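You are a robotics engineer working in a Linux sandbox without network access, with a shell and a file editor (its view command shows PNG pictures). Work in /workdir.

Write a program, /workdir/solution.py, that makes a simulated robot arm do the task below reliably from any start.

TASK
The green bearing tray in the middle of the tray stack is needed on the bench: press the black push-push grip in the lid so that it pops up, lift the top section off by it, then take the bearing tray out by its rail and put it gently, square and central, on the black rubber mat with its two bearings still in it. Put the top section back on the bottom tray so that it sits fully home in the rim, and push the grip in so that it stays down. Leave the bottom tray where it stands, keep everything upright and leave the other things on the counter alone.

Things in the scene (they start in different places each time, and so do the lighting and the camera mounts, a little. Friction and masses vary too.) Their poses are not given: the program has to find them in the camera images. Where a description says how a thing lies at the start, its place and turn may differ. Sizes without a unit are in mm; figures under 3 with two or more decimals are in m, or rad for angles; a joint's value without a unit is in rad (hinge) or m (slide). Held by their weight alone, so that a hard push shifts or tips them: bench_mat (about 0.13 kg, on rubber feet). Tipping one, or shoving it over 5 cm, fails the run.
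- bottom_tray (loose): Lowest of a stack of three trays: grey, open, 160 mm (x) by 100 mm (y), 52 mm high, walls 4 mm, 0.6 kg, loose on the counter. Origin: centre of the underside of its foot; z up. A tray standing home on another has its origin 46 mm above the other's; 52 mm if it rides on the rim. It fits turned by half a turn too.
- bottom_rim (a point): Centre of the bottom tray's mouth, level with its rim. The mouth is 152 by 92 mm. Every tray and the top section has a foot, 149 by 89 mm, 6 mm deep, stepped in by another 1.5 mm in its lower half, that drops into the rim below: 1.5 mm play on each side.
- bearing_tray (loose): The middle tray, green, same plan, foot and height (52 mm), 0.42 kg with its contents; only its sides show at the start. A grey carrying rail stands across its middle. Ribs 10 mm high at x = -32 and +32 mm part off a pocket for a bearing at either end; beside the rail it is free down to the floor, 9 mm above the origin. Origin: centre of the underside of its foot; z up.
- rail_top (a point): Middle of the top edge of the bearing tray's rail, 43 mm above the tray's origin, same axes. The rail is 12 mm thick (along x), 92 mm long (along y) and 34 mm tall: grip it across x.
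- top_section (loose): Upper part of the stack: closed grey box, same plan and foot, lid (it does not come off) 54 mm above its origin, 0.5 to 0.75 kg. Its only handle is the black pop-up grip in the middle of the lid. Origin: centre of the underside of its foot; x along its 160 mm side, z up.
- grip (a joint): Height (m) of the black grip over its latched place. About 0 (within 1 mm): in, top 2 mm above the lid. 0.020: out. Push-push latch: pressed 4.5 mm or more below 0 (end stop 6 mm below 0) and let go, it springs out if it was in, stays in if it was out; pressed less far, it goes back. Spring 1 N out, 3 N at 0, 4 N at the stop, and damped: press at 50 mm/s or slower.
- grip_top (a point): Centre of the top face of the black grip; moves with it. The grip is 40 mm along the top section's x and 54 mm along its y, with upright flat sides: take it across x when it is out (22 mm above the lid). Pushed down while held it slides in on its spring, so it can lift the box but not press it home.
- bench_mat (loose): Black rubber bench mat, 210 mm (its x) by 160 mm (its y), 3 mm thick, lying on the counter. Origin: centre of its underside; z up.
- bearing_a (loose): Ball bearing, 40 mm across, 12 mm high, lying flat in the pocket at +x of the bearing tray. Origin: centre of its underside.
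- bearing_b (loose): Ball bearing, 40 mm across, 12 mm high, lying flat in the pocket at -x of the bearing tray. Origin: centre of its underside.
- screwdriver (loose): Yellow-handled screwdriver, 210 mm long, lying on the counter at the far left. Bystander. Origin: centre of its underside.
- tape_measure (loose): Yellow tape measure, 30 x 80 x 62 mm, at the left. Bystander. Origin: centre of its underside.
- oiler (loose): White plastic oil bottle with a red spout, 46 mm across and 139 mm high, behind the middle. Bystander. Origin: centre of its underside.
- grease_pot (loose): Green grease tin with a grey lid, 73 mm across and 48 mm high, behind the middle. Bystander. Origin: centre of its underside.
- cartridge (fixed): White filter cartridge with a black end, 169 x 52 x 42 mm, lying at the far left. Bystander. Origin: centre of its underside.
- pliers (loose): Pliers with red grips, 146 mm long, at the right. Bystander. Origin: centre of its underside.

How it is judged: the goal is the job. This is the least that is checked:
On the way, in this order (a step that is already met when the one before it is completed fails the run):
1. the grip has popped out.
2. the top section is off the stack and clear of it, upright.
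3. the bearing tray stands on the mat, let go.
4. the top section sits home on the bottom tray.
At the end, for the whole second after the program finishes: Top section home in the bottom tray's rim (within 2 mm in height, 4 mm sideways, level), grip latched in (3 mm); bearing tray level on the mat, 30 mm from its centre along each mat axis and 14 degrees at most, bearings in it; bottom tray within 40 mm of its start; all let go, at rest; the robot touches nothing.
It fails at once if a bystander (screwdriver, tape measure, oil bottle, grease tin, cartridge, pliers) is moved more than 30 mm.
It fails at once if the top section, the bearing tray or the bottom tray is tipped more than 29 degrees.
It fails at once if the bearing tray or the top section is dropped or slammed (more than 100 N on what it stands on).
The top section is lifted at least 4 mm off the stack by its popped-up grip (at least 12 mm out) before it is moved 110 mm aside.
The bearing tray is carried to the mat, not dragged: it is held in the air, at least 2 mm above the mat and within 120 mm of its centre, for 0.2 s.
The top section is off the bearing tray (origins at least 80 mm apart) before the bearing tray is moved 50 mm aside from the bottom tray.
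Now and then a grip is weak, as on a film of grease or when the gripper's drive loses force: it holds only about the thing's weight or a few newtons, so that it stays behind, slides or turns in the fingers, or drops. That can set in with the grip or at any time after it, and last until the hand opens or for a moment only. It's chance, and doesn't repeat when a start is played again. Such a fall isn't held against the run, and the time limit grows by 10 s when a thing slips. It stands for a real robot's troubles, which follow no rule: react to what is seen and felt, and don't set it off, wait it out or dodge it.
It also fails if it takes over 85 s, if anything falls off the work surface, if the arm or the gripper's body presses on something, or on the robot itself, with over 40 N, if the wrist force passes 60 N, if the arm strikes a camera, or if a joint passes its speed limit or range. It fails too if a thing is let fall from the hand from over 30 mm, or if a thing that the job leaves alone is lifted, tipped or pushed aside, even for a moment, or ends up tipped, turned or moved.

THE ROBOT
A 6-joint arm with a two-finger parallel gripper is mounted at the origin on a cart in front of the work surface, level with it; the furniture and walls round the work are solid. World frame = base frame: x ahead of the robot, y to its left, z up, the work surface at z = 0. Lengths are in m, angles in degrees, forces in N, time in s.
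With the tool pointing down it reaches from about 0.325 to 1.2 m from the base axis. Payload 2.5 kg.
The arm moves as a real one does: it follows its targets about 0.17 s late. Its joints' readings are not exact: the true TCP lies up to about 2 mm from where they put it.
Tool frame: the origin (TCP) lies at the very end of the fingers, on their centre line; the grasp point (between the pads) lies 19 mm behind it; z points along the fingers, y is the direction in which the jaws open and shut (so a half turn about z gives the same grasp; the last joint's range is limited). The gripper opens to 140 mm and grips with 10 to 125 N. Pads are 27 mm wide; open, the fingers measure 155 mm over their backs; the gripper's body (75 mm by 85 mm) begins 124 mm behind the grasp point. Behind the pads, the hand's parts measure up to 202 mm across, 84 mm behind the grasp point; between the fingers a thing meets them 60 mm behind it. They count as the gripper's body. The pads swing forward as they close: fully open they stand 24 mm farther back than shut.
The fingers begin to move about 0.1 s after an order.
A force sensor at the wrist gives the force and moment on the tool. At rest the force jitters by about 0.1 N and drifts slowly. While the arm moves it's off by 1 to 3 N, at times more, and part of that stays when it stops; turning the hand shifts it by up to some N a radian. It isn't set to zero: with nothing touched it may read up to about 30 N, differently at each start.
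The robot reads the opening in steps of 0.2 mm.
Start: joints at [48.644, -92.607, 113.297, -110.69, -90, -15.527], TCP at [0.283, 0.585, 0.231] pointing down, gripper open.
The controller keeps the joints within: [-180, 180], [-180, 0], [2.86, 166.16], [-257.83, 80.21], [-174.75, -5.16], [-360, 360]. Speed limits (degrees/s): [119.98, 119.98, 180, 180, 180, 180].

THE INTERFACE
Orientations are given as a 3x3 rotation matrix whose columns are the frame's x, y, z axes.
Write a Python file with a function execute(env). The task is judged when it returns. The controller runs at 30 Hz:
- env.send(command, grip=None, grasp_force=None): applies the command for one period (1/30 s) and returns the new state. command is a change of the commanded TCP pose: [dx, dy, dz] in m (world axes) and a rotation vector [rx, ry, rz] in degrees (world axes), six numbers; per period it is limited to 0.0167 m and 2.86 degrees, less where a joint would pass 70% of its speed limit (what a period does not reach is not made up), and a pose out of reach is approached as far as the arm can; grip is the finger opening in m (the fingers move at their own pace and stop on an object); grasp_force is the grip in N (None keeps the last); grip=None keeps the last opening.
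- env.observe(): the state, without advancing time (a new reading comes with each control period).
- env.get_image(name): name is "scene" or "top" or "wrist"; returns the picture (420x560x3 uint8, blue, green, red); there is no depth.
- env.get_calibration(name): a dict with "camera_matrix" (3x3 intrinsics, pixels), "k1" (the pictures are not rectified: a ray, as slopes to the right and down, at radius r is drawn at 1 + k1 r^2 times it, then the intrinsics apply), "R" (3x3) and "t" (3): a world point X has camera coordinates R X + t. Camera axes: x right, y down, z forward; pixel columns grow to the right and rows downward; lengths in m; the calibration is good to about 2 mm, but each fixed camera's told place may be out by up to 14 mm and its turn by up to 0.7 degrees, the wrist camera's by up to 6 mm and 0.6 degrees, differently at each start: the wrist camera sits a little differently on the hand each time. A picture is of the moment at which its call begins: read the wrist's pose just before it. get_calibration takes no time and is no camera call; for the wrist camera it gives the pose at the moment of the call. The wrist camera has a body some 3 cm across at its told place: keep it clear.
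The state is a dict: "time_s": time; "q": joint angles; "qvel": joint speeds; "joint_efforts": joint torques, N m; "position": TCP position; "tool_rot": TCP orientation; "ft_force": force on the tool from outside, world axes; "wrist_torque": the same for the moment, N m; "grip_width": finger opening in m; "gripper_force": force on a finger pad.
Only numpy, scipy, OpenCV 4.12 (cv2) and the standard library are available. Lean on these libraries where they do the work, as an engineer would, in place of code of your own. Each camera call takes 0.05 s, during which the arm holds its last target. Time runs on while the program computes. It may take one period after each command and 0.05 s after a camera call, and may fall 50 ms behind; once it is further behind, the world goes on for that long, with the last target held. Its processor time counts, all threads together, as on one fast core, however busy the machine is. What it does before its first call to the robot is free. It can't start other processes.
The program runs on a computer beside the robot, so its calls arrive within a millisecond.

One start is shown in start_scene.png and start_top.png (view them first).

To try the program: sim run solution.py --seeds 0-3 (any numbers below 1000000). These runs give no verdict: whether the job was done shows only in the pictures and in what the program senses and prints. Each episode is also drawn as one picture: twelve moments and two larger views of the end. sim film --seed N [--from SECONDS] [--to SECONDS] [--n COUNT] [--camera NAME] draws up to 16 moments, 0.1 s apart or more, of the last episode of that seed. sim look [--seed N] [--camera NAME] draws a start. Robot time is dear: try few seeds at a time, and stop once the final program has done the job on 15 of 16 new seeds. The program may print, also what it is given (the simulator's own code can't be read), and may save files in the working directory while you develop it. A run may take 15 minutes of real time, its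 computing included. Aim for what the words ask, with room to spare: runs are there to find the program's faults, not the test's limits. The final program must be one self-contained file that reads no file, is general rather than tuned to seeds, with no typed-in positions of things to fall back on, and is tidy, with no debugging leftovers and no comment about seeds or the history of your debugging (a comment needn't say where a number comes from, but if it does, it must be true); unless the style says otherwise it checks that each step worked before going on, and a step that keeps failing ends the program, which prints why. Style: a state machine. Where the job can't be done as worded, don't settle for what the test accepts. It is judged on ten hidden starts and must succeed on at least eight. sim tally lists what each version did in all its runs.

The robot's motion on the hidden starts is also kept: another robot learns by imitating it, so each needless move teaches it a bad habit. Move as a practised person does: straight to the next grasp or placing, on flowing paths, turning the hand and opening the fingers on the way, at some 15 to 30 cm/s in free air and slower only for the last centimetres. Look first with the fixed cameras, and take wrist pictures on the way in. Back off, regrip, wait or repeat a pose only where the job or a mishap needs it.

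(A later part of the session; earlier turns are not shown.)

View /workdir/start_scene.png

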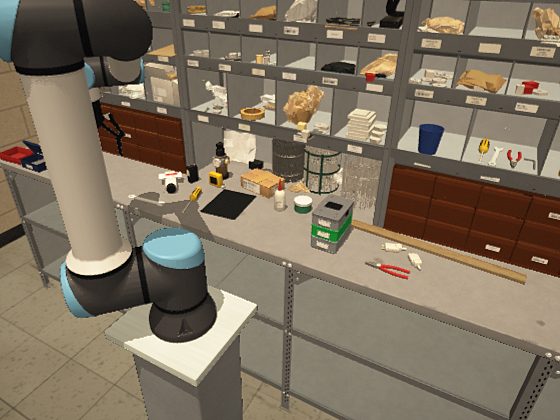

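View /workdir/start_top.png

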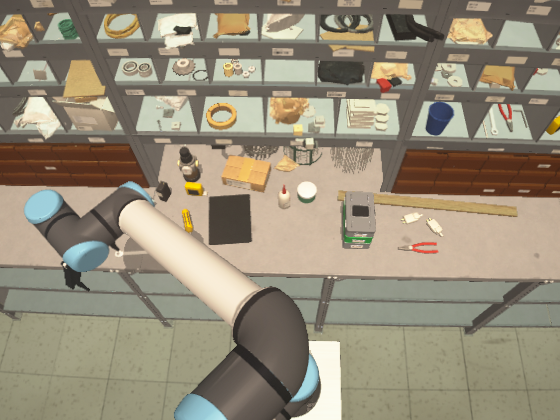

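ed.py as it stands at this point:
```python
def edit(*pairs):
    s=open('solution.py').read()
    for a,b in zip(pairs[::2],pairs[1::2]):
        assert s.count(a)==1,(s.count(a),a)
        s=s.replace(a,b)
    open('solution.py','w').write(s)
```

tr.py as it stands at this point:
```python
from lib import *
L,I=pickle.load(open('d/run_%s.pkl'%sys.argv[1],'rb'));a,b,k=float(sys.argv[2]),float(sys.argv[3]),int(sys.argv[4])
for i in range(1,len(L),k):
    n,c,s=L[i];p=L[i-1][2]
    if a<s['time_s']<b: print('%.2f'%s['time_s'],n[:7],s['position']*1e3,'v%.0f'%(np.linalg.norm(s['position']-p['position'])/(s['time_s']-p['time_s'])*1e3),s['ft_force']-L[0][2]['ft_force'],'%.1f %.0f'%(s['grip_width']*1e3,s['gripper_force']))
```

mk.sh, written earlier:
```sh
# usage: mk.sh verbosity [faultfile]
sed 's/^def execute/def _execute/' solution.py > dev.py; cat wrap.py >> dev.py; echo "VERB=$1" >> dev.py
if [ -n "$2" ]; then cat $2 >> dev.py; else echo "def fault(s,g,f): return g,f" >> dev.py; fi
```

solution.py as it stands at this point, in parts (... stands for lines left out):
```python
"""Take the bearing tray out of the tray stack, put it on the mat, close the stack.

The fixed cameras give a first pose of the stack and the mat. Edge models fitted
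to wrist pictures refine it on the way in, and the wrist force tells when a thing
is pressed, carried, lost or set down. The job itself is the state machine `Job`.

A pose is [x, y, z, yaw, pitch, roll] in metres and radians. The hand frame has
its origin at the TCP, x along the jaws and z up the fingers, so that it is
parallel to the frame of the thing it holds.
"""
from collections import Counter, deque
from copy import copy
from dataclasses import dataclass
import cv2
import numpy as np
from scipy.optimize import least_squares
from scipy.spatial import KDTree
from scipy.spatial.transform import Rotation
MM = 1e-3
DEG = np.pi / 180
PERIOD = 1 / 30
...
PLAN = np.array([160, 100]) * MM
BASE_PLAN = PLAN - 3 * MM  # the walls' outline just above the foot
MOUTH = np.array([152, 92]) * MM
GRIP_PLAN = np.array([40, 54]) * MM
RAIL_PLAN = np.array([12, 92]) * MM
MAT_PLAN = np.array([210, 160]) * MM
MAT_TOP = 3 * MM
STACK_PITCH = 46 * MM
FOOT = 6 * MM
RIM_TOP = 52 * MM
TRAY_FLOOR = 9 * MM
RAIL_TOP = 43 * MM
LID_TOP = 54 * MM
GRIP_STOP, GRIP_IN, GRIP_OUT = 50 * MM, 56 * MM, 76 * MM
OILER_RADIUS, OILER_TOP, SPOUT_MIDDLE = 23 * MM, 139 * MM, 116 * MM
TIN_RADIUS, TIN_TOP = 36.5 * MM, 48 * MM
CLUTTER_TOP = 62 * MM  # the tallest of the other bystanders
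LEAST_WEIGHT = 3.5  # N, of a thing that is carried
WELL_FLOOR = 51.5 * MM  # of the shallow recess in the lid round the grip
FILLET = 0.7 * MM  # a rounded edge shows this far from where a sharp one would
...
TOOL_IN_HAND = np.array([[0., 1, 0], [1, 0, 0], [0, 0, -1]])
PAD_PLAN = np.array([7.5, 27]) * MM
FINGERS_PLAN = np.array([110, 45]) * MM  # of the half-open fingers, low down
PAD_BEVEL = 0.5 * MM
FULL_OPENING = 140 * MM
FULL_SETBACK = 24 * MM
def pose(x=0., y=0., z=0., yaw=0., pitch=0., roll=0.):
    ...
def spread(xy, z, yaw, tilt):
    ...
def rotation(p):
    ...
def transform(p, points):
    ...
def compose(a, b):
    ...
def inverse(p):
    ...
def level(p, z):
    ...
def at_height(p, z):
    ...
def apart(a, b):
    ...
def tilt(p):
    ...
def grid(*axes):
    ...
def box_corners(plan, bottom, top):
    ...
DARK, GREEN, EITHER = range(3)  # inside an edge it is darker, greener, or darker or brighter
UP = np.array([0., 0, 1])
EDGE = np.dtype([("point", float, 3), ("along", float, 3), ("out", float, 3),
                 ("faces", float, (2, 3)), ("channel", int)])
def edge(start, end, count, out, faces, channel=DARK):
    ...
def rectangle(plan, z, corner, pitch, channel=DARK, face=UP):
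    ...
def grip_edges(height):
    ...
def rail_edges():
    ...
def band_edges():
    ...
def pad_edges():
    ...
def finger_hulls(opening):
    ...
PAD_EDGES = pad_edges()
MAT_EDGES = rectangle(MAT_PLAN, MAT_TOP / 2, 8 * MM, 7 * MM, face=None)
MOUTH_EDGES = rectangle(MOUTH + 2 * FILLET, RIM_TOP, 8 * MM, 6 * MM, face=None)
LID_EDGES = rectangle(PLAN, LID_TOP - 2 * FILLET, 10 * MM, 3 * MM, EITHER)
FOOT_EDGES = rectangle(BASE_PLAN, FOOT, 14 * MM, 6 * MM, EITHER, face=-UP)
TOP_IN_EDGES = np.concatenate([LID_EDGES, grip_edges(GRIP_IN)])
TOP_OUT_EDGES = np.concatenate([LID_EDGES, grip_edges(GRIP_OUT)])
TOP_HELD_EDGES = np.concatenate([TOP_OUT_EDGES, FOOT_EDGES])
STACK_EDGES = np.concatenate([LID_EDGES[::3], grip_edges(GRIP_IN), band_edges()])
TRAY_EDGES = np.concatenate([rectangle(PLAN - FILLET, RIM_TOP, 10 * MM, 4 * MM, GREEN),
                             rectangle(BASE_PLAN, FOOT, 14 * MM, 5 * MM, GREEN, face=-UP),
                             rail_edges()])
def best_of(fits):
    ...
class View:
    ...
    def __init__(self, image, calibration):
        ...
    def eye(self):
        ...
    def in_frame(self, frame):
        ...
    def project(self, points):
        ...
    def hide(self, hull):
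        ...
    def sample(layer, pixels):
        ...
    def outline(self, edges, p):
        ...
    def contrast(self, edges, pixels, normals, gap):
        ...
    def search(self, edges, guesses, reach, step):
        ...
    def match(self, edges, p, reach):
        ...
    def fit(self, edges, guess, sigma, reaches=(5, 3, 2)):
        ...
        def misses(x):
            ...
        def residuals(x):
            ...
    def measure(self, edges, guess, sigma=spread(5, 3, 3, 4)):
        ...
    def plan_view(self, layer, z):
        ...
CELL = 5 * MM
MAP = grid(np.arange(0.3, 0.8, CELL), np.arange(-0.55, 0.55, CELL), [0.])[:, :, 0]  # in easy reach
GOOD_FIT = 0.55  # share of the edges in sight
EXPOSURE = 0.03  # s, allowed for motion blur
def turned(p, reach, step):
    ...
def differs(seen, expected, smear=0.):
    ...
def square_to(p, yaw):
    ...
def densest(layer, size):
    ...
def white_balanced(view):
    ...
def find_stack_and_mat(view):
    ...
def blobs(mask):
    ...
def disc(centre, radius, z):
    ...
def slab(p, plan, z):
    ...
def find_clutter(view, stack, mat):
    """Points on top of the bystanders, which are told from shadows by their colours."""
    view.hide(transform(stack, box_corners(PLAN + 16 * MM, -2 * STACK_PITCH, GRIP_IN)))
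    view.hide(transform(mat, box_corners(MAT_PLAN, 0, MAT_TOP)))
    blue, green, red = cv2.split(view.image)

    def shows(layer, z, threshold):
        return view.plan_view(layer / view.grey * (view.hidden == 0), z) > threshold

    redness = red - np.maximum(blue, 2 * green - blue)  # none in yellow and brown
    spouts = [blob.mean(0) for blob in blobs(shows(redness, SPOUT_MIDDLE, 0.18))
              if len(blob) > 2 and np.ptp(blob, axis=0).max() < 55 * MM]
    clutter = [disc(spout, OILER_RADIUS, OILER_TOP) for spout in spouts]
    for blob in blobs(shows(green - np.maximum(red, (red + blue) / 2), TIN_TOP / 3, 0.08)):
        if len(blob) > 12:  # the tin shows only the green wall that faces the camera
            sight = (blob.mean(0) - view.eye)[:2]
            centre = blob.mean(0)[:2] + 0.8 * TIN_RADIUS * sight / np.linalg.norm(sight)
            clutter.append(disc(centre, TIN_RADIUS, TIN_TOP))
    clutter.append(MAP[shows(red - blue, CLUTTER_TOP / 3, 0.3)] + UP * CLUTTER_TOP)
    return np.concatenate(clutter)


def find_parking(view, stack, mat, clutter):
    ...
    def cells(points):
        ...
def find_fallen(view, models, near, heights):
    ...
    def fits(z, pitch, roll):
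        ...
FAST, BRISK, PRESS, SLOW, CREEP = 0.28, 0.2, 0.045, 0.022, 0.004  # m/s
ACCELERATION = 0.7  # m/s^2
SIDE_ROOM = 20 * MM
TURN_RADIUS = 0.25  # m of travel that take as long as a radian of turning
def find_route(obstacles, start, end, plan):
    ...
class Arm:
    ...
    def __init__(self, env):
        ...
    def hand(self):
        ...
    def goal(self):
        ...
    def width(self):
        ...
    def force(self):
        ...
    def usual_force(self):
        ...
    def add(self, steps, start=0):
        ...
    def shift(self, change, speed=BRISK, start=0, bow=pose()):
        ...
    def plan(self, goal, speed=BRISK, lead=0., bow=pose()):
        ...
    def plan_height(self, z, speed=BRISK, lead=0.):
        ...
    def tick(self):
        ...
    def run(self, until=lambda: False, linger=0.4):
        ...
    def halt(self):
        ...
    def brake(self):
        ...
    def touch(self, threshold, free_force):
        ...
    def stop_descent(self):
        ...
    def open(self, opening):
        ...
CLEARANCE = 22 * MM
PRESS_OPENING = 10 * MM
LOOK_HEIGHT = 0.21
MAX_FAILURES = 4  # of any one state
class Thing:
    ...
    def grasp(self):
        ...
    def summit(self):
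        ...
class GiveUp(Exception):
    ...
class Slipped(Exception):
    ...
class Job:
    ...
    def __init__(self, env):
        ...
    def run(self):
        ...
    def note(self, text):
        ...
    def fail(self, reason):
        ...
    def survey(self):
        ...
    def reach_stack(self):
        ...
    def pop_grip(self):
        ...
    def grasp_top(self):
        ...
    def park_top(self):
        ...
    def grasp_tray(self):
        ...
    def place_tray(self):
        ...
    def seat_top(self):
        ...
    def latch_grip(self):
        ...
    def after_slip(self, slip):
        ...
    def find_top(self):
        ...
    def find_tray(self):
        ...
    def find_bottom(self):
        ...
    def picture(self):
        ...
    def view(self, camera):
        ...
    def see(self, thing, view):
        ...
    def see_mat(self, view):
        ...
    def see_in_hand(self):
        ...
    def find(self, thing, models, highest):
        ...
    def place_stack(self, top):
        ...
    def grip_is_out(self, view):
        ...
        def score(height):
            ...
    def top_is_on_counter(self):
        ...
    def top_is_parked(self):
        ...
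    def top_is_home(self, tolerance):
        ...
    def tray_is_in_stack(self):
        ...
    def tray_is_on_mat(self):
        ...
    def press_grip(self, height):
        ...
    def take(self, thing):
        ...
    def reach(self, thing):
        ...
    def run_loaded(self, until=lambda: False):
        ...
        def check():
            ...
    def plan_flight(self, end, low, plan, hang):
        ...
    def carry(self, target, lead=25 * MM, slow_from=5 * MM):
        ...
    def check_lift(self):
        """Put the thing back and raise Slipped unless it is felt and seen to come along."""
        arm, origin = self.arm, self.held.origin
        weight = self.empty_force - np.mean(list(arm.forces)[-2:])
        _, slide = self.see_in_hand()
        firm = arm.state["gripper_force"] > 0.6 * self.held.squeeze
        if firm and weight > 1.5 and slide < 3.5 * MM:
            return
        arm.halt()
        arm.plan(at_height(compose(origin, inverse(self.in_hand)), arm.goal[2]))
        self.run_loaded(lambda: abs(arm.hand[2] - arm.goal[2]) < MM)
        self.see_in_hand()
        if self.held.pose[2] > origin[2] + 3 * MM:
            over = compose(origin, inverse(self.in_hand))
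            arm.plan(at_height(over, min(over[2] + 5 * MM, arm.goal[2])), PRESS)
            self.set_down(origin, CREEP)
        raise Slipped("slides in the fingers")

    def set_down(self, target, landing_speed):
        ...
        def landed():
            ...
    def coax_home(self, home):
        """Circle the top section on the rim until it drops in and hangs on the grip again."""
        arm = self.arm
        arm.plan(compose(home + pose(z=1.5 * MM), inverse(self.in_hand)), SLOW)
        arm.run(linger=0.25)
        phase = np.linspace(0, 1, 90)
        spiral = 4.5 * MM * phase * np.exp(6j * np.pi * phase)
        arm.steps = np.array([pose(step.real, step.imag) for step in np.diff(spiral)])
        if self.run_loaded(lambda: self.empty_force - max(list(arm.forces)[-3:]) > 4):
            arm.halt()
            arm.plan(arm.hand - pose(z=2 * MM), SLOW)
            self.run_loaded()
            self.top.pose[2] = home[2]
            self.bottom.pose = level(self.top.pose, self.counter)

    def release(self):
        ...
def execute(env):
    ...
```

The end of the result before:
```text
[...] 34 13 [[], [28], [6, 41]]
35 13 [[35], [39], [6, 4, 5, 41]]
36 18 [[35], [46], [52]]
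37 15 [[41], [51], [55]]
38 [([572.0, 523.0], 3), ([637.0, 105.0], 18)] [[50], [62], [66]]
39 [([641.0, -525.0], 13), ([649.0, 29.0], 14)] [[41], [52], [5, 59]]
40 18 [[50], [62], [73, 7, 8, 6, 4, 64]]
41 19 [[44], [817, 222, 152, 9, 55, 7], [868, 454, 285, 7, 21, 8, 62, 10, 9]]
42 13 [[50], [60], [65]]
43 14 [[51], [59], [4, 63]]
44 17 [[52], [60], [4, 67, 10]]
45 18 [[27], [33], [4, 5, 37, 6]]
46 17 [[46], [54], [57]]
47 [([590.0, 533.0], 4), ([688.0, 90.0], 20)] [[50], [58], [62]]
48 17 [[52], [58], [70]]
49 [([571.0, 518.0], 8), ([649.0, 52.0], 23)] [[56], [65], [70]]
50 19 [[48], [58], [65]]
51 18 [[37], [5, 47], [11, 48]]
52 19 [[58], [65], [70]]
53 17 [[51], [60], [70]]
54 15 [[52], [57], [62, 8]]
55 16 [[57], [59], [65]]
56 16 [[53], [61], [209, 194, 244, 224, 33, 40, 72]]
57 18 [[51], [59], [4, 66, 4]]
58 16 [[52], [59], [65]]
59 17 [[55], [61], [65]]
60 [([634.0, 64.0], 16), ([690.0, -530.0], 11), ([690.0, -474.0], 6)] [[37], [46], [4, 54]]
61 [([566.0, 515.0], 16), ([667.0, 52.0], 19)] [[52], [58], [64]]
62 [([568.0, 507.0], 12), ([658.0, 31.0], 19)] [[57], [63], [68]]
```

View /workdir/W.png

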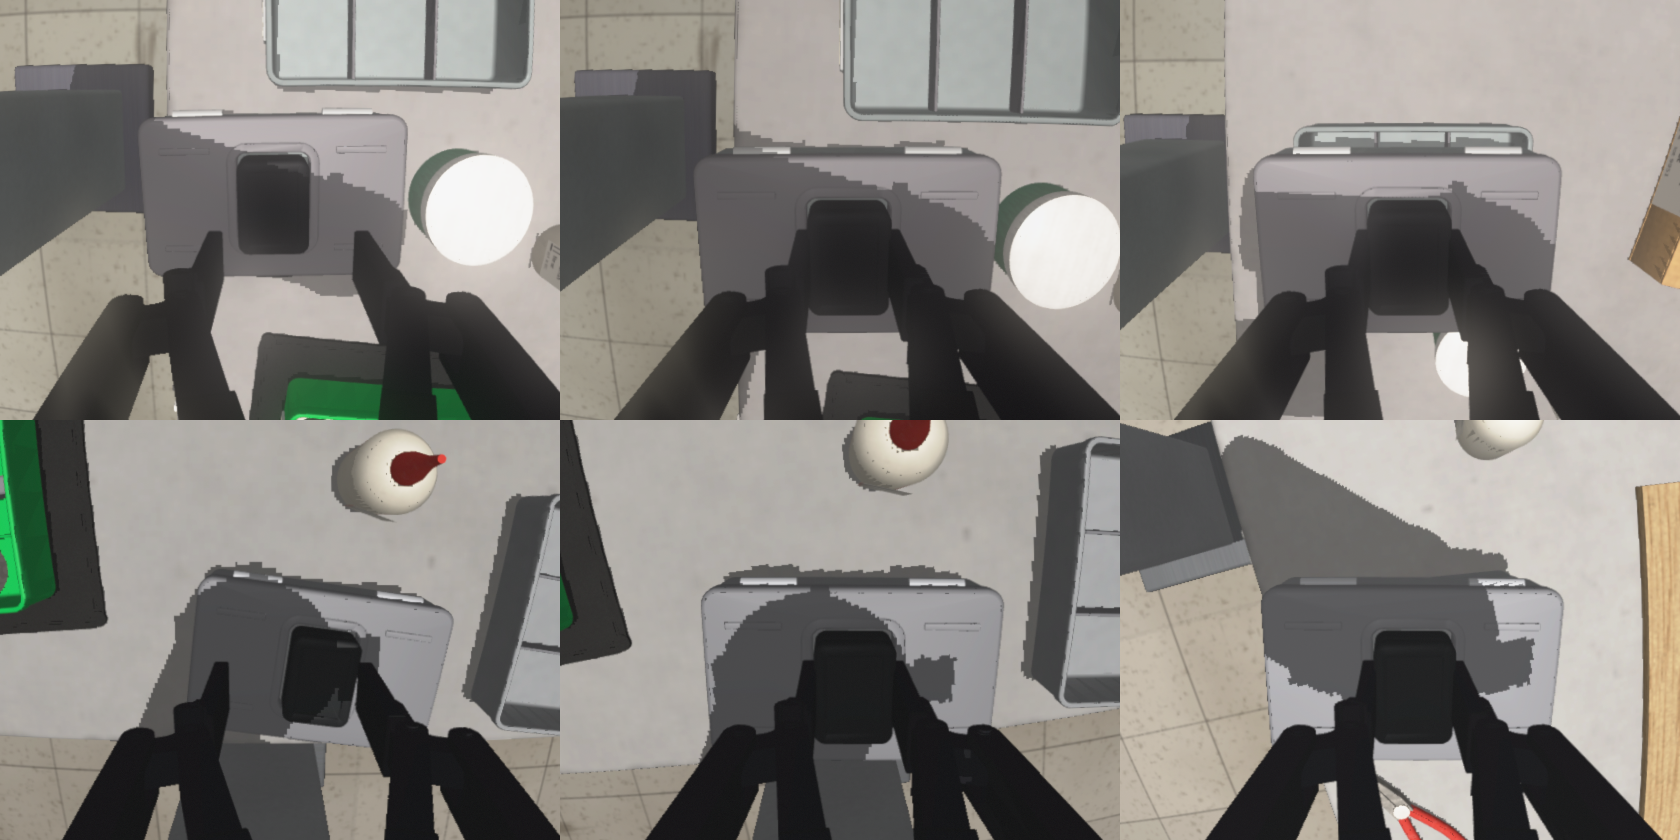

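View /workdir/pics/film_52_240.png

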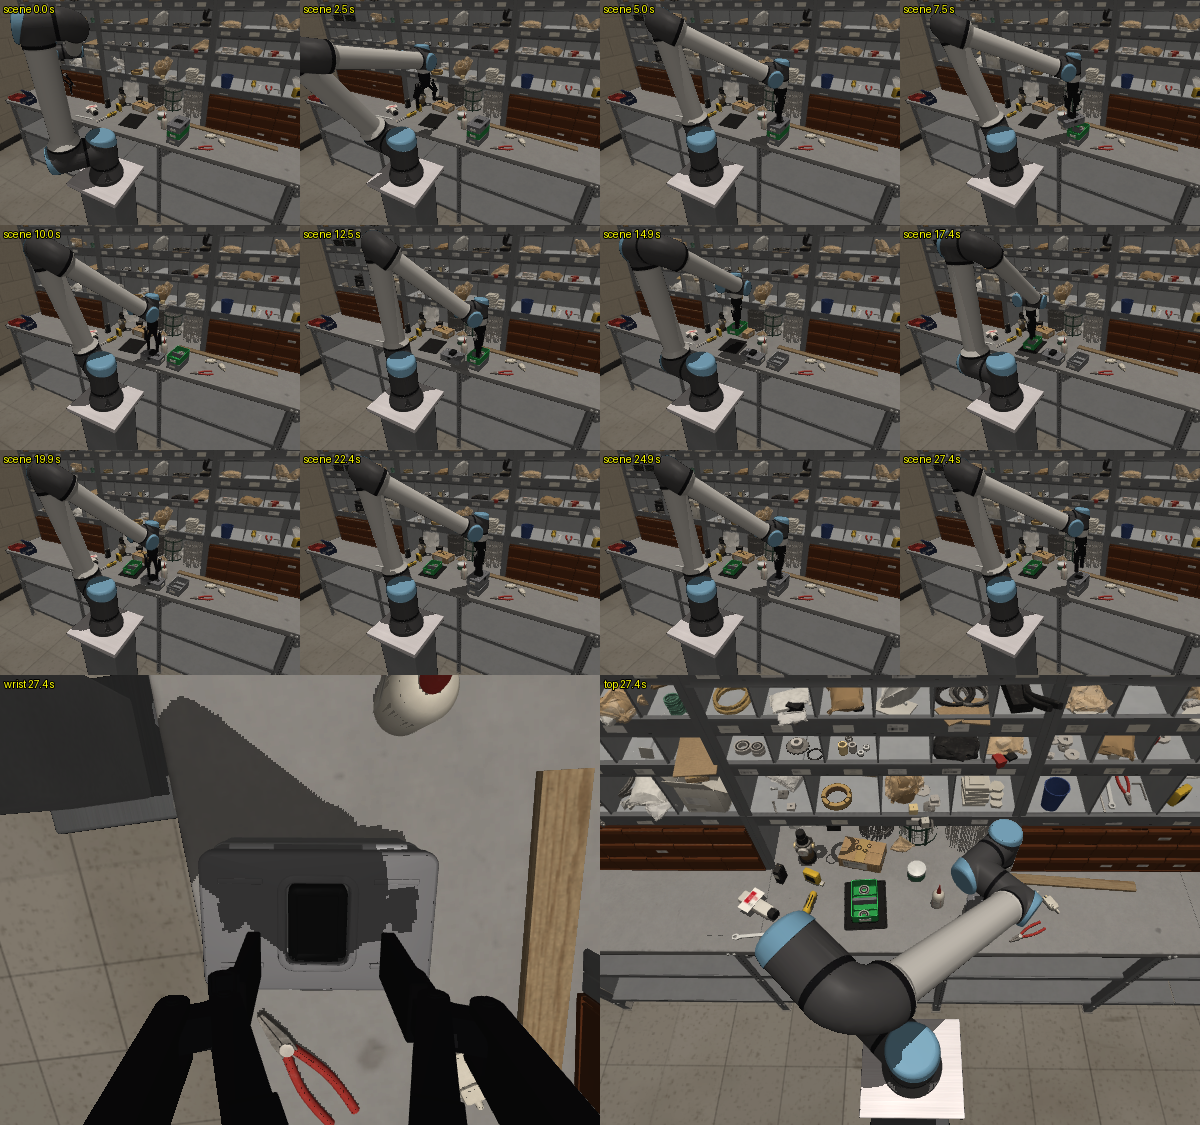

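```bash
cd /workdir; python3 - <<'E'
from ed import edit
s=open('solution.py').read()
def between(a,b): i=s.index(a); return s[i:s.index(b,i)]
edit(between("    for blob in blobs(shows(green","    clutter.append(MAP"),'''    greenness = green - np.maximum(red, (red + blue) / 2)
    for threshold in (0.08, 0.05, 0.035):  # glare can wash the tin's colour out
        walls = [blob.mean(0) for blob in blobs(shows(greenness, TIN_TOP / 3, threshold))
                 if 15 < len(blob) < 150]
        if walls:
            break
    for wall in walls:  # the tin shows only the green wall that faces the camera
        sight = (wall - view.eye)[:2]
        centre = wall[:2] + 0.8 * TIN_RADIUS * sight / np.linalg.norm(sight)
        clutter.append(disc(centre, TIN_RADIUS, TIN_TOP))
''',
"""The fixed cameras give a first pose of the stack and the mat. Edge models fitted
to wrist pictures refine it on the way in, and the wrist force tells when a thing
is pressed, carried, lost or set down. The job itself is the state machine `Job`.""",
"""A fixed camera gives first poses of the stack and the mat, and a map of the
bystanders. Edge models fitted to wrist pictures refine the poses on the way in,
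and the wrist force tells when a thing is pressed, carried or set down. The job
itself is the state machine `Job`.""")
E
awk 'length>100{print FNR": "$0}' solution.py; sh mk.sh 1 f1.py; sim run dev.py --seeds 0-2 | tr -s ' ' | grep -e ' s: ' -e seed -e peaks -e 'F[2-9][0-9]'
```

```text
seed 0: ran (31.04 s, 1.59 s of it while the program computed)
 peaks (forces smoothed over 0.04 s; joint_speed as a share of its limit): {'wrist_N': 14.04, 'joint_speed': 0.3}
 6.7 s: park_top: the top section has slipped out of the fingers
 29.7 s: done: bearing tray on the mat, top section home, grip latched
seed 1: ran (27.65 s, 0.9 s of it while the program computed)
 peaks (forces smoothed over 0.04 s; joint_speed as a share of its limit): {'wrist_N': 13.15, 'joint_speed': 0.31}
 13.0 s: the bearing tray sits 36 mm and 0 degrees off in the fingers
 13.3 s: place_tray: the bearing tray has fallen
 26.3 s: done: bearing tray on the mat, top section home, grip latched
seed 2: ran (37.66 s, 1.99 s of it while the program computed)
 peaks (forces smoothed over 0.04 s; joint_speed as a share of its limit): {'wrist_N': 12.64, 'joint_speed': 0.3}
 10.8 s: place_tray: the bearing tray has slipped out of the fingers
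 14.5 s: the bearing tray sits 6 mm and 10 degrees off in the fingers
 16.9 s: place_tray: the bearing tray slides in the fingers
 36.3 s: done: bearing tray on the mat, top section home, grip latched
seed 0 drawn, picture: /workdir/pics/film_55_0.png
seed 1 drawn, picture: /workdir/pics/film_55_1.png
seed 2 drawn, picture: /workdir/pics/film_55_2.png
```

```bash
cd /workdir; python3 - <<'E'
from ed import edit
edit("""            return
        arm.halt()
""","""            return
        if tilt(origin) > 3 * DEG:  # it fell there, and is safer carried on than put back
            return
        arm.halt()
""")
E
sim run solution.py --seeds 300-307 | grep -v -e printed -e drawn
```

```text
seed 300: ran (23.67 s, 0.32 s of it while the program computed)
  peaks (forces smoothed over 0.04 s; joint_speed as a share of its limit): {'wrist_N': 13.66, 'joint_speed': 0.34}
    22.3 s: done: bearing tray on the mat, top section home, grip latched
seed 301: ran (23.11 s, 0.29 s of it while the program computed)
  peaks (forces smoothed over 0.04 s; joint_speed as a share of its limit): {'wrist_N': 14.52, 'joint_speed': 0.36}
    21.8 s: done: bearing tray on the mat, top section home, grip latched
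seed 302: ran (27.01 s, 0.53 s of it while the program computed)
  peaks (forces smoothed over 0.04 s; joint_speed as a share of its limit): {'wrist_N': 13.55, 'joint_speed': 0.3}
    7.4 s: the top section sits 3 mm and 0 degrees off in the fingers
    12.2 s: the bearing tray sits 12 mm and 0 degrees off in the fingers
    12.5 s: place_tray: the bearing tray has slipped out of the fingers
    25.7 s: done: bearing tray on the mat, top section home, grip latched
seed 303: ran (24.47 s, 0.36 s of it while the program computed)
  peaks (forces smoothed over 0.04 s; joint_speed as a share of its limit): {'wrist_N': 14.31, 'joint_speed': 0.31}
    23.1 s: done: bearing tray on the mat, top section home, grip latched
seed 304: ran (22.11 s, 0.29 s of it while the program computed)
  peaks (forces smoothed over 0.04 s; joint_speed as a share of its limit): {'wrist_N': 14.16, 'joint_speed': 0.26}
    20.8 s: done: bearing tray on the mat, top section home, grip latched
seed 305: ran (26.05 s, 0.37 s of it while the program computed)
  peaks (forces smoothed over 0.04 s; joint_speed as a share of its limit): {'wrist_N': 14.09, 'joint_speed': 0.33}
    11.5 s: the bearing tray sits 12 mm and 0 degrees off in the fingers
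    11.9 s: place_tray: the bearing tray has slipped out of the fingers
    24.7 s: done: bearing tray on the mat, top section home, grip latched
seed 306: ran (22.97 s, 0.28 s of it while the program computed)
  peaks (forces smoothed over 0.04 s; joint_speed as a share of its limit): {'wrist_N': 13.68, 'joint_speed': 0.36}
    21.6 s: done: bearing tray on the mat, top section home, grip latched
seed 307: ran (24.07 s, 0.32 s of it while the program computed)
  peaks (forces smoothed over 0.04 s; joint_speed as a share of its limit): {'wrist_N': 11.47, 'joint_speed': 0.29}
    10.1 s: the bearing tray sits 12 mm and 0 degrees off in the fingers
    10.5 s: place_tray: the bearing tray has slipped out of the fingers
    22.7 s: done: bearing tray on the mat, top section home, grip latched
8 run
```

```bash
cd /workdir; sim run solution.py --seeds 308-315 | grep -v -e printed -e drawn; python3 - <<'E'
import cv2,numpy as np,glob
R=[]
for s in range(300,316):
    im=cv2.imread(glob.glob('pics/film_*_%d.png'%s)[0])
    R.append(cv2.putText(np.hstack([im[780:1050,160:460],cv2.resize(im[820:970,720:1100],(684,270),interpolation=cv2.INTER_CUBIC)]),str(s),(5,22),0,.7,(0,255,255),2))
for k in(0,1):cv2.imwrite('E%d.png'%k,np.vstack([np.hstack(R[i:i+2]) for i in range(8*k,8*k+8,2)]))
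E
```

View /workdir/E0.png

View /workdir/E1.png

```text
seed 308: ran (23.34 s, 0.33 s of it while the program computed)
  peaks (forces smoothed over 0.04 s; joint_speed as a share of its limit): {'wrist_N': 12.9, 'joint_speed': 0.33}
    22.0 s: done: bearing tray on the mat, top section home, grip latched
seed 309: ran (21.77 s, 0.33 s of it while the program computed)
  peaks (forces smoothed over 0.04 s; joint_speed as a share of its limit): {'wrist_N': 15.03, 'joint_speed': 0.26}
    20.4 s: done: bearing tray on the mat, top section home, grip latched
seed 310: ran (23.34 s, 0.39 s of it while the program computed)
  peaks (forces smoothed over 0.04 s; joint_speed as a share of its limit): {'wrist_N': 12.73, 'joint_speed': 0.25}
    22.0 s: done: bearing tray on the mat, top section home, grip latched
seed 311: ran (23.67 s, 0.32 s of it while the program computed)
  peaks (forces smoothed over 0.04 s; joint_speed as a share of its limit): {'wrist_N': 12.56, 'joint_speed': 0.28}
    9.9 s: the bearing tray sits 12 mm and 0 degrees off in the fingers
    10.3 s: place_tray: the bearing tray has slipped out of the fingers
    22.3 s: done: bearing tray on the mat, top section home, grip latched
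seed 312: ran (22.27 s, 0.32 s of it while the program computed)
  peaks (forces smoothed over 0.04 s; joint_speed as a share of its limit): {'wrist_N': 51.86, 'joint_speed': 0.25}
    20.9 s: done: bearing tray on the mat, top section home, grip latched
seed 313: ran (21.96 s, 0.28 s of it while the program computed)
  peaks (forces smoothed over 0.04 s; joint_speed as a share of its limit): {'wrist_N': 12.35, 'joint_speed': 0.27}
    20.6 s: done: bearing tray on the mat, top section home, grip latched
seed 314: ran (24.19 s, 0.34 s of it while the program computed)
  peaks (forces smoothed over 0.04 s; joint_speed as a share of its limit): {'wrist_N': 13.8, 'joint_speed': 0.34}
    22.8 s: done: bearing tray on the mat, top section home, grip latched
seed 315: ran (22.32 s, 0.34 s of it while the program computed)
  peaks (forces smoothed over 0.04 s; joint_speed as a share of its limit): {'wrist_N': 12.37, 'joint_speed': 0.25}
    21.0 s: done: bearing tray on the mat, top section home, grip latched
8 run
```

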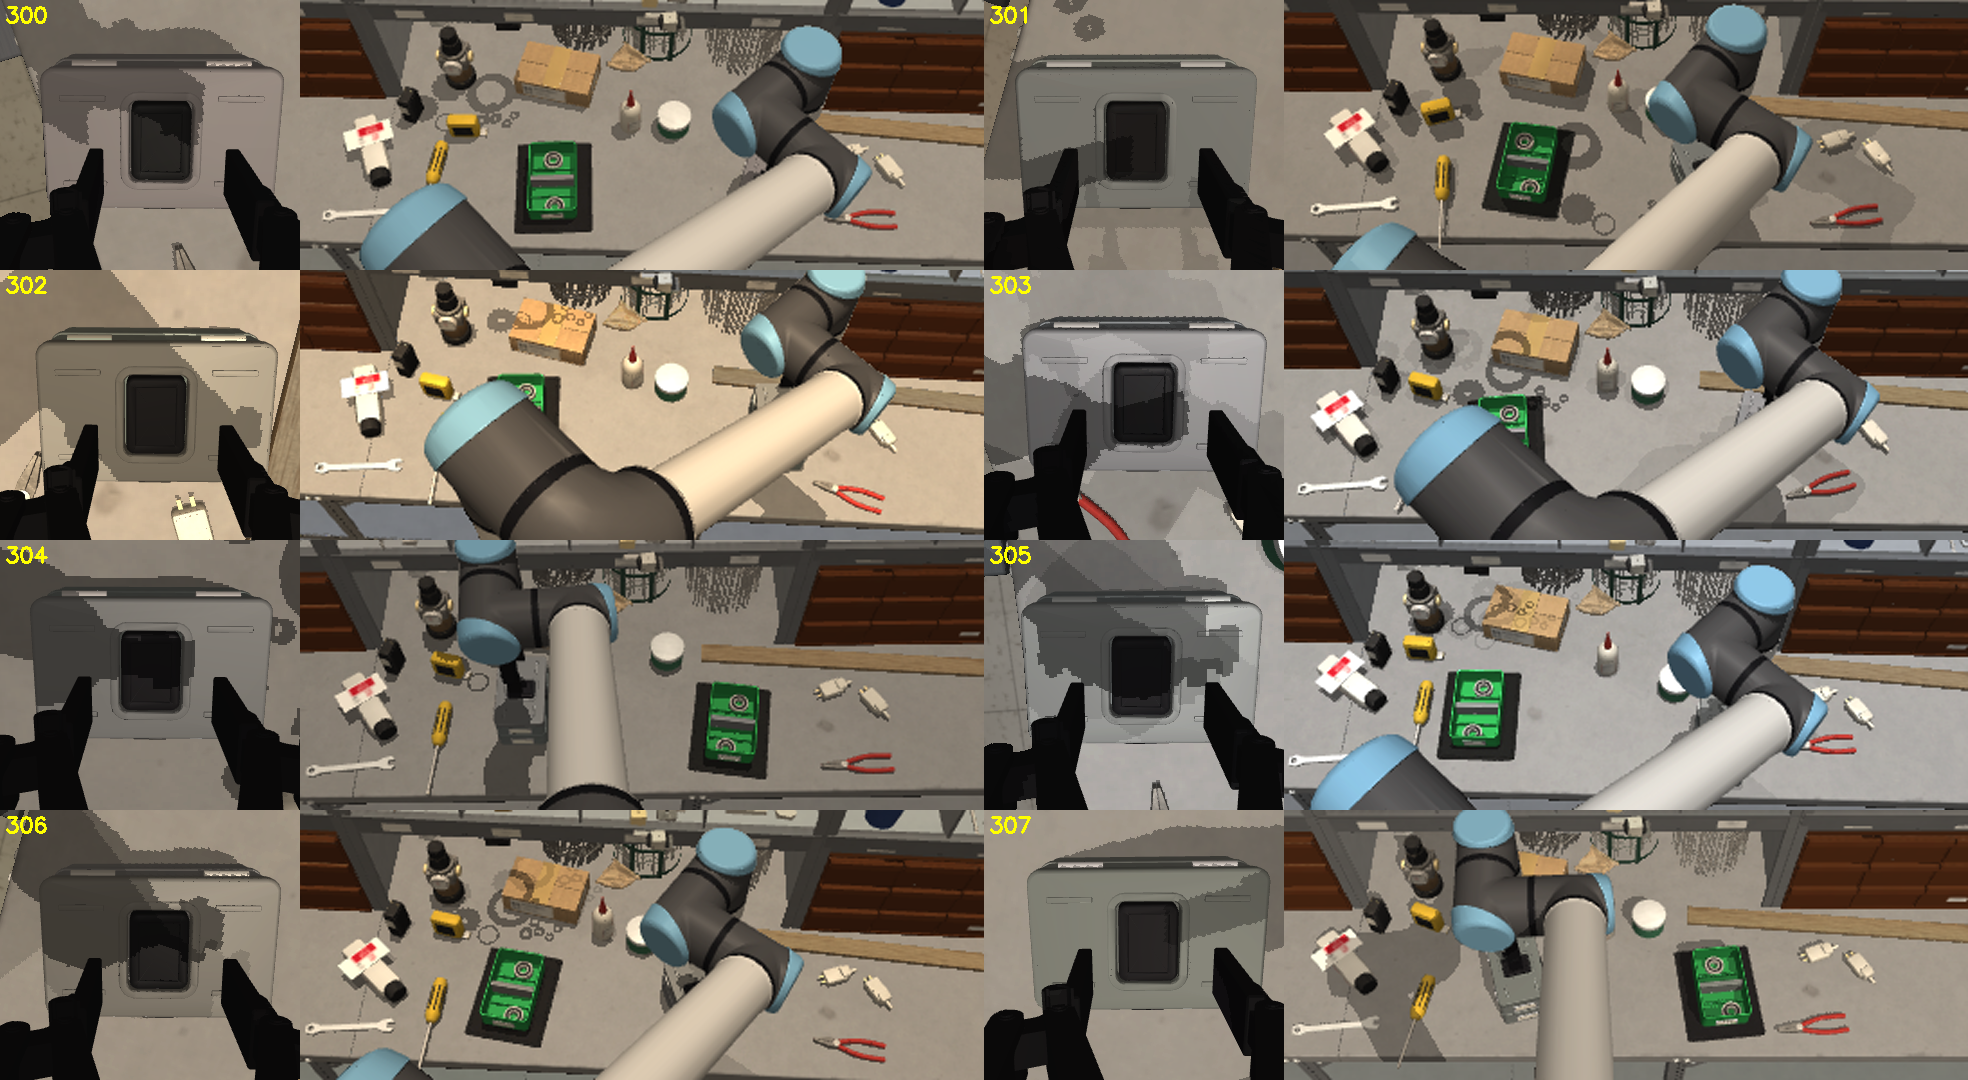

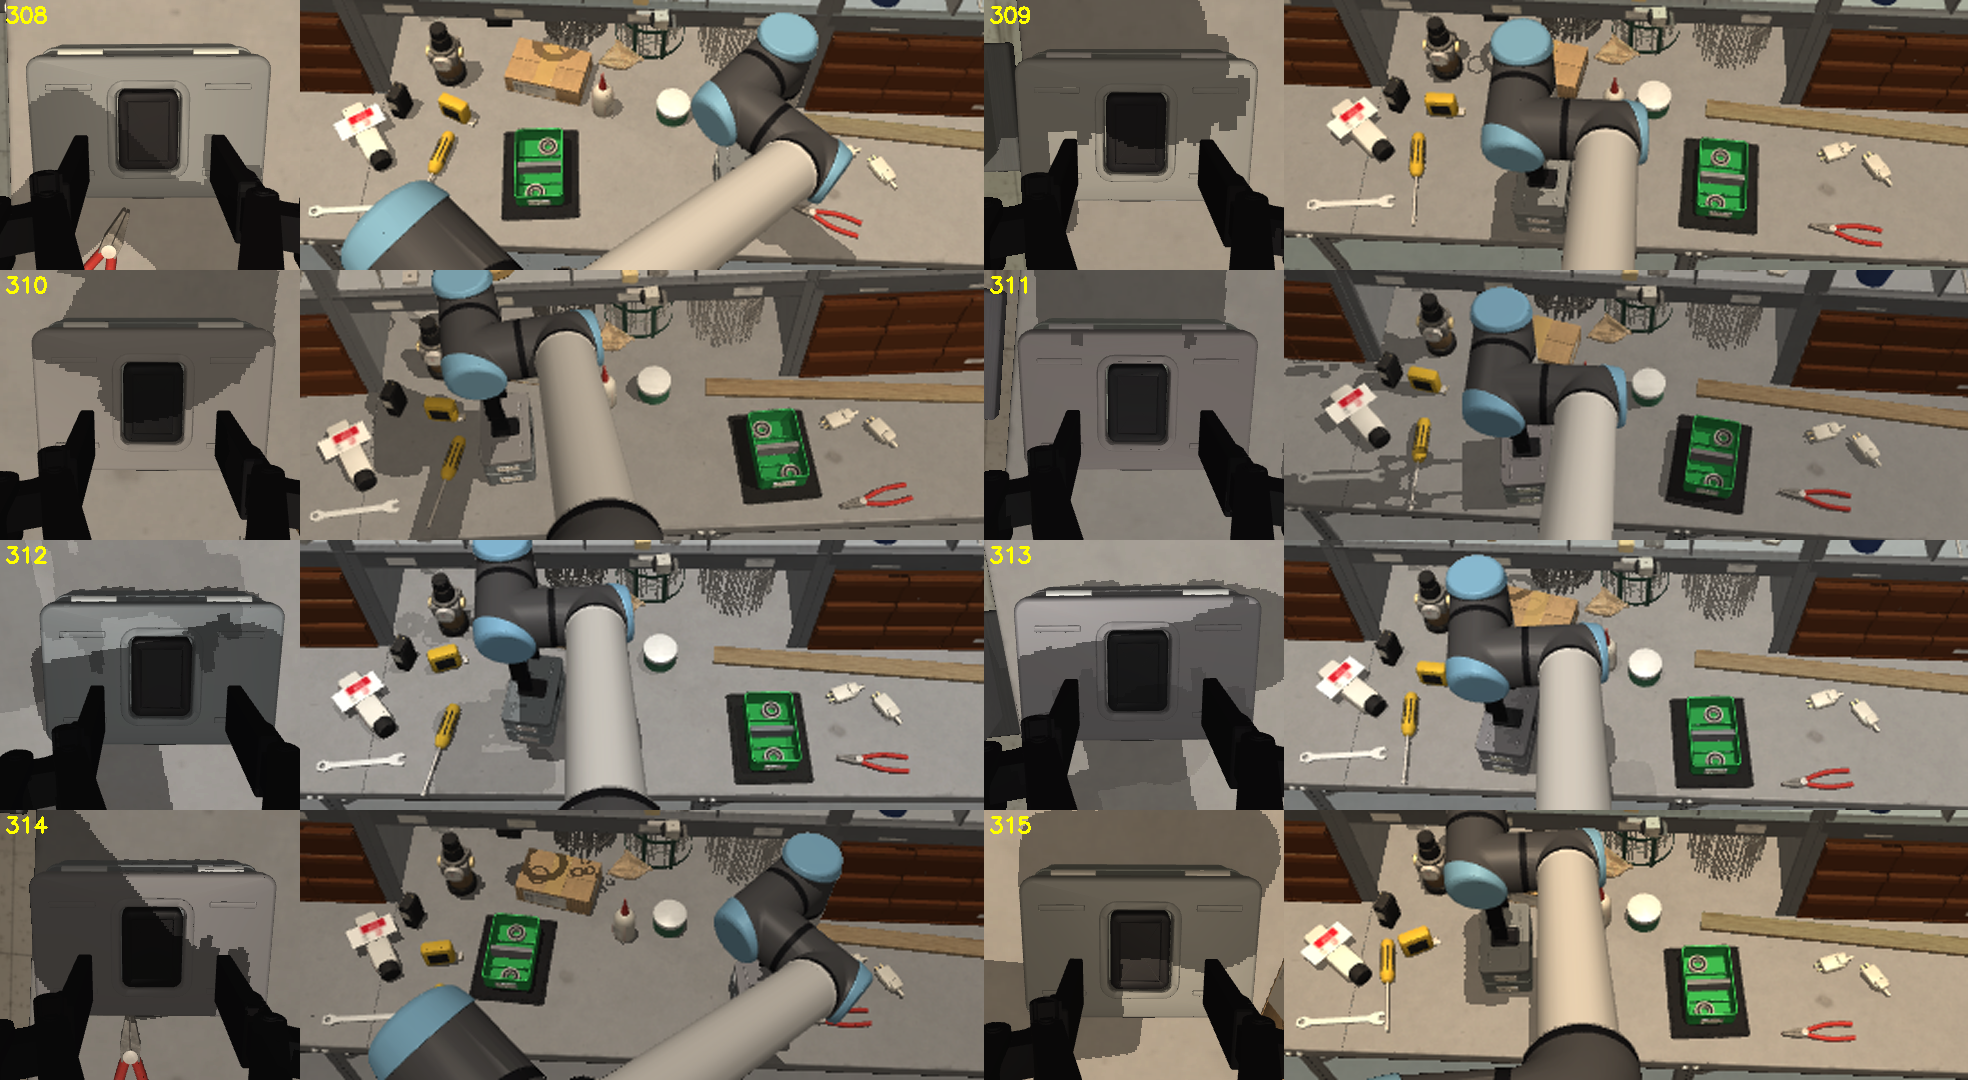

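```bash
cd /workdir; cp solution.py sol_v2.txt; sim film --seed 312 --from 12.0 --to 13.5 --n 16 --camera wrist; sh mk.sh 1; sim run dev.py --seeds 311-312 | tr -s ' '
```

```text
picture: /workdir/pics/part_1_312.png
seed 311: ran (21.94 s, 0.36 s of it while the program computed)
 peaks (forces smoothed over 0.04 s; joint_speed as a share of its limit): {'wrist_N': 13.92, 'joint_speed': 0.28}
 printed:
 0.5 survey F0 [513.7 196.8 92.0 8.9 0.0 0.0] 
 2.6 reach_stack F4 [495.4 185.0 92.0 7.7 0.0 0.0] 
 grip in/out ['0.56', '2.00']
 4.8 pop_grip F13 [495.4 184.4 91.1 8.0 0.0 0.0] 
 5.1 grasp_top F1 [495.4 184.4 91.1 8.0 0.0 0.0] 
 7.5 park_top F8 [506.4 43.3 -0.9 7.7 0.0 0.0] 
 9.6 grasp_tray F6 [495.4 184.4 45.1 8.0 0.0 0.0] [ 532.4 -195.2 -7.2]
 13.4 place_tray F10 [ 533.4 -195.2 2.6 -7.0 0.0 0.0] [ 533.3 -195.1 -7.0]
 15.5 grasp_top F3 [506.4 43.3 -0.9 7.7 0.0 0.0] 
 17.8 seat_top F8 [495.4 184.5 45.6 8.0 0.1 0.0] 
 grip in/out ['1.90', '0.80']
 20.6 latch_grip F16 [495.4 184.5 45.1 8.0 0.1 0.0] 
 20.6 s: done: bearing tray on the mat, top section home, grip latched
 d/run_179.pkl
seed 312: ran (22.62 s, 0.4 s of it while the program computed)
 peaks (forces smoothed over 0.04 s; joint_speed as a share of its limit): {'wrist_N': 14.38, 'joint_speed': 0.25}
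 printed:
 0.5 survey F0 [558.0 209.0 92.0 -9.3 0.0 0.0] 
 2.6 reach_stack F3 [577.3 217.3 92.0 -7.4 0.0 0.0] 
 grip in/out ['0.52', '2.00']
 4.9 pop_grip F14 [577.0 216.2 91.1 -7.4 0.0 0.0] 
 5.3 grasp_top F0 [577.0 216.2 91.1 -7.4 0.0 0.0] 
 7.7 park_top F7 [554.2 78.4 -0.9 -7.4 0.0 0.0] 
 9.8 grasp_tray F8 [577.0 216.2 45.1 -7.4 0.0 0.0] [ 515.7 -268.1 1.9]
 13.8 place_tray F10 [ 515.1 -272.2 3.0 2.0 0.0 0.0] [ 515.1 -271.9 2.0]
 16.2 grasp_top F3 [554.2 78.4 -0.9 -7.4 0.0 0.0] 
 18.6 seat_top F7 [577.0 216.3 45.2 -7.4 0.0 -0.0] 
 grip in/out ['1.86', '0.79']
 21.3 latch_grip F16 [577.0 216.3 45.1 -7.4 0.0 -0.0] 
 21.3 s: done: bearing tray on the mat, top section home, grip latched
 d/run_20886.pkl
seed 311 drawn, picture: /workdir/pics/film_73_311.png
seed 312 drawn, picture: /workdir/pics/film_73_312.png
2 run
```

View /workdir/pics/part_1_312.png

```bash
cd /workdir; python3 tr.py 20886 11.3 13.5 2 | tr -s ' '
```

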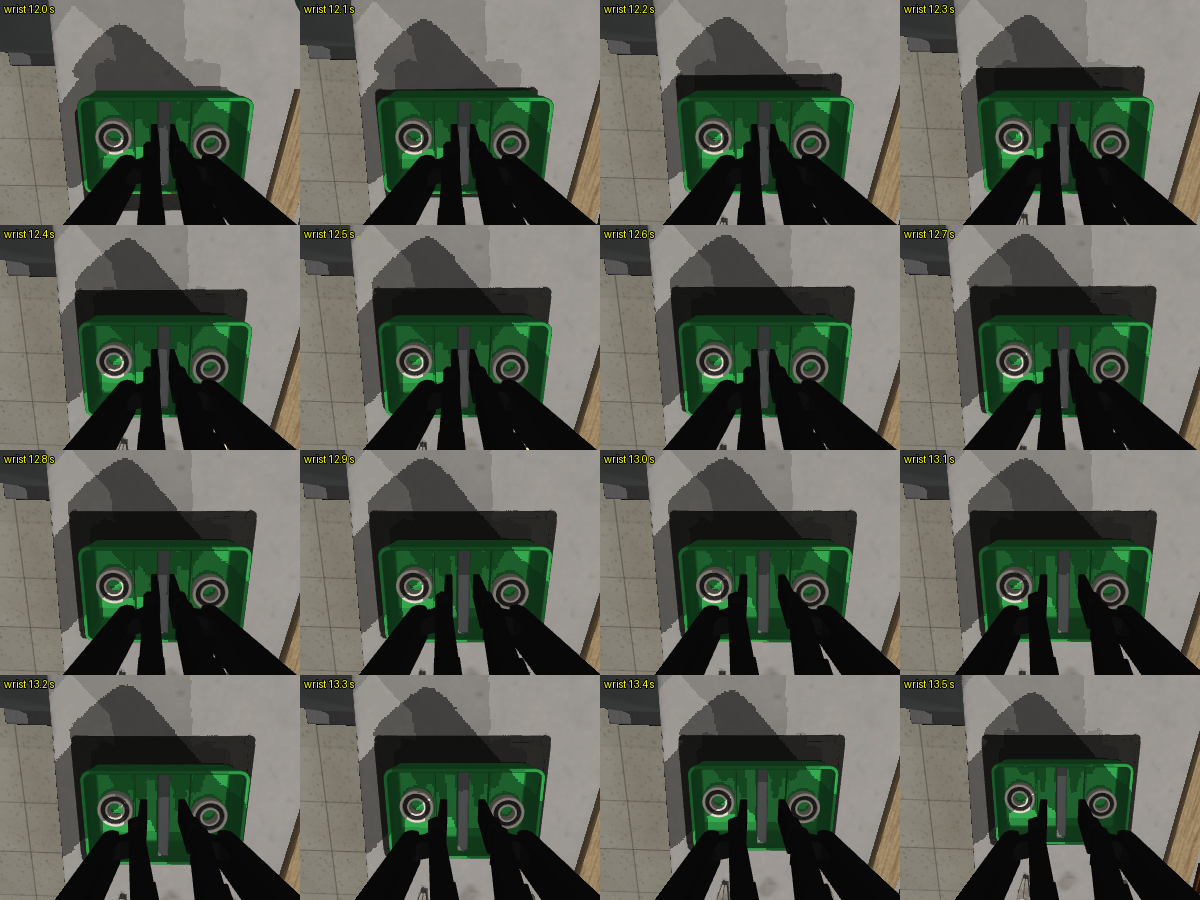

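```text
11.32 place_t [548.8 -8.7 114.1] v275 [-1.2 0.2 -3.7] 11.0 24
11.38 place_t [546.5 -27.0 114.0] v277 [ 0.0 -0.5 -2.9] 11.0 24
11.45 place_t [544.3 -45.2 113.7] v277 [ 0.2 -0.2 -1.4] 11.0 24
11.52 place_t [542.1 -63.5 111.8] v279 [-1.1 -0.7 -2.8] 11.0 24
11.58 place_t [540.0 -81.9 107.2] v288 [-0.8 -1.3 -0.9] 11.0 24
11.65 place_t [ 537.6 -100.1 100.3] v296 [ 0.7 -1.0 -2.4] 11.0 24
11.72 place_t [ 535.3 -118.4 92.1] v303 [ 0.1 -1.1 -4.9] 11.0 24
11.78 place_t [ 532.9 -136.6 83.4] v306 [-1.0 -0.9 -4.1] 11.0 24
11.85 place_t [ 530.6 -154.8 74.4] v307 [-0.7 -0.3 -5.0] 11.0 24
11.92 place_t [ 528.2 -173.0 65.7] v303 [-0.0 -1.1 -5.2] 11.0 24
11.98 place_t [ 525.7 -191.1 58.4] v292 [ 1.0 -0.8 -4.7] 11.0 24
12.05 place_t [ 523.3 -209.1 54.0] v278 [-1.0 -1.1 -3.9] 11.0 24
12.12 place_t [ 521.1 -226.5 51.7] v258 [-0.8 -0.9 -3.8] 11.0 24
12.18 place_t [ 519.2 -241.7 50.7] v220 [-1.6 -1.7 -4.9] 11.0 24
12.25 place_t [ 517.7 -253.2 50.3] v160 [-0.7 -2.8 -4.6] 11.0 24
12.37 place_t [ 516.3 -263.8 47.4] v83 [-1.0 -1.3 -4.2] 11.0 24
12.43 place_t [ 515.9 -266.1 44.5] v58 [-0.3 -0.4 -3.8] 11.0 24
12.50 place_t [ 515.7 -267.9 39.5] v86 [-0.6 -0.2 -3.6] 11.0 24
12.57 place_t [ 515.3 -269.5 33.5] v92 [-1.1 -1.4 -4.1] 11.0 24
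12.63 place_t [ 515.0 -270.5 28.7] v65 [-1.1 -0.5 -5.2] 11.0 24
12.70 place_t [ 514.8 -271.0 25.6] v43 [-0.5 -0.9 -4.7] 11.0 24
12.77 place_t [ 514.8 -271.5 23.7] v28 [-0.1 -0.6 -4.5] 11.0 24
12.83 place_t [ 514.8 -271.8 22.2] v21 [-0.5 -0.2 -4.3] 11.0 24
12.90 place_t [ 514.9 -272.1 21.3] v12 [-0.6 -0.6 -4.3] 11.0 24
12.97 place_t [ 515.0 -272.2 20.8] v8 [-0.3 -0.6 -4.2] 11.0 24
13.03 place_t [ 515.0 -272.2 20.4] v5 [-0.2 -0.3 -4.1] 11.0 24
13.10 place_t [ 515.1 -272.2 20.1] v5 [-0.6 -0.1 -3.1] 11.0 24
13.17 place_t [ 515.2 -272.2 19.8] v3 [-3.3 2.3 2.8] 11.0 25
13.23 place_t [ 515.2 -272.2 19.8] v1 [-5.6 3.2 6.7] 11.0 25
13.30 place_t [ 515.3 -272.3 19.8] v5 [-0.1 -0.4 0.1] 25.0 0
13.37 place_t [ 515.4 -272.3 19.9] v1 [-0.3 -0.4 0.0] 33.9 0
13.43 place_t [ 515.4 -272.3 20.0] v2 [-0.4 -0.4 -0.2] 33.9 0
```

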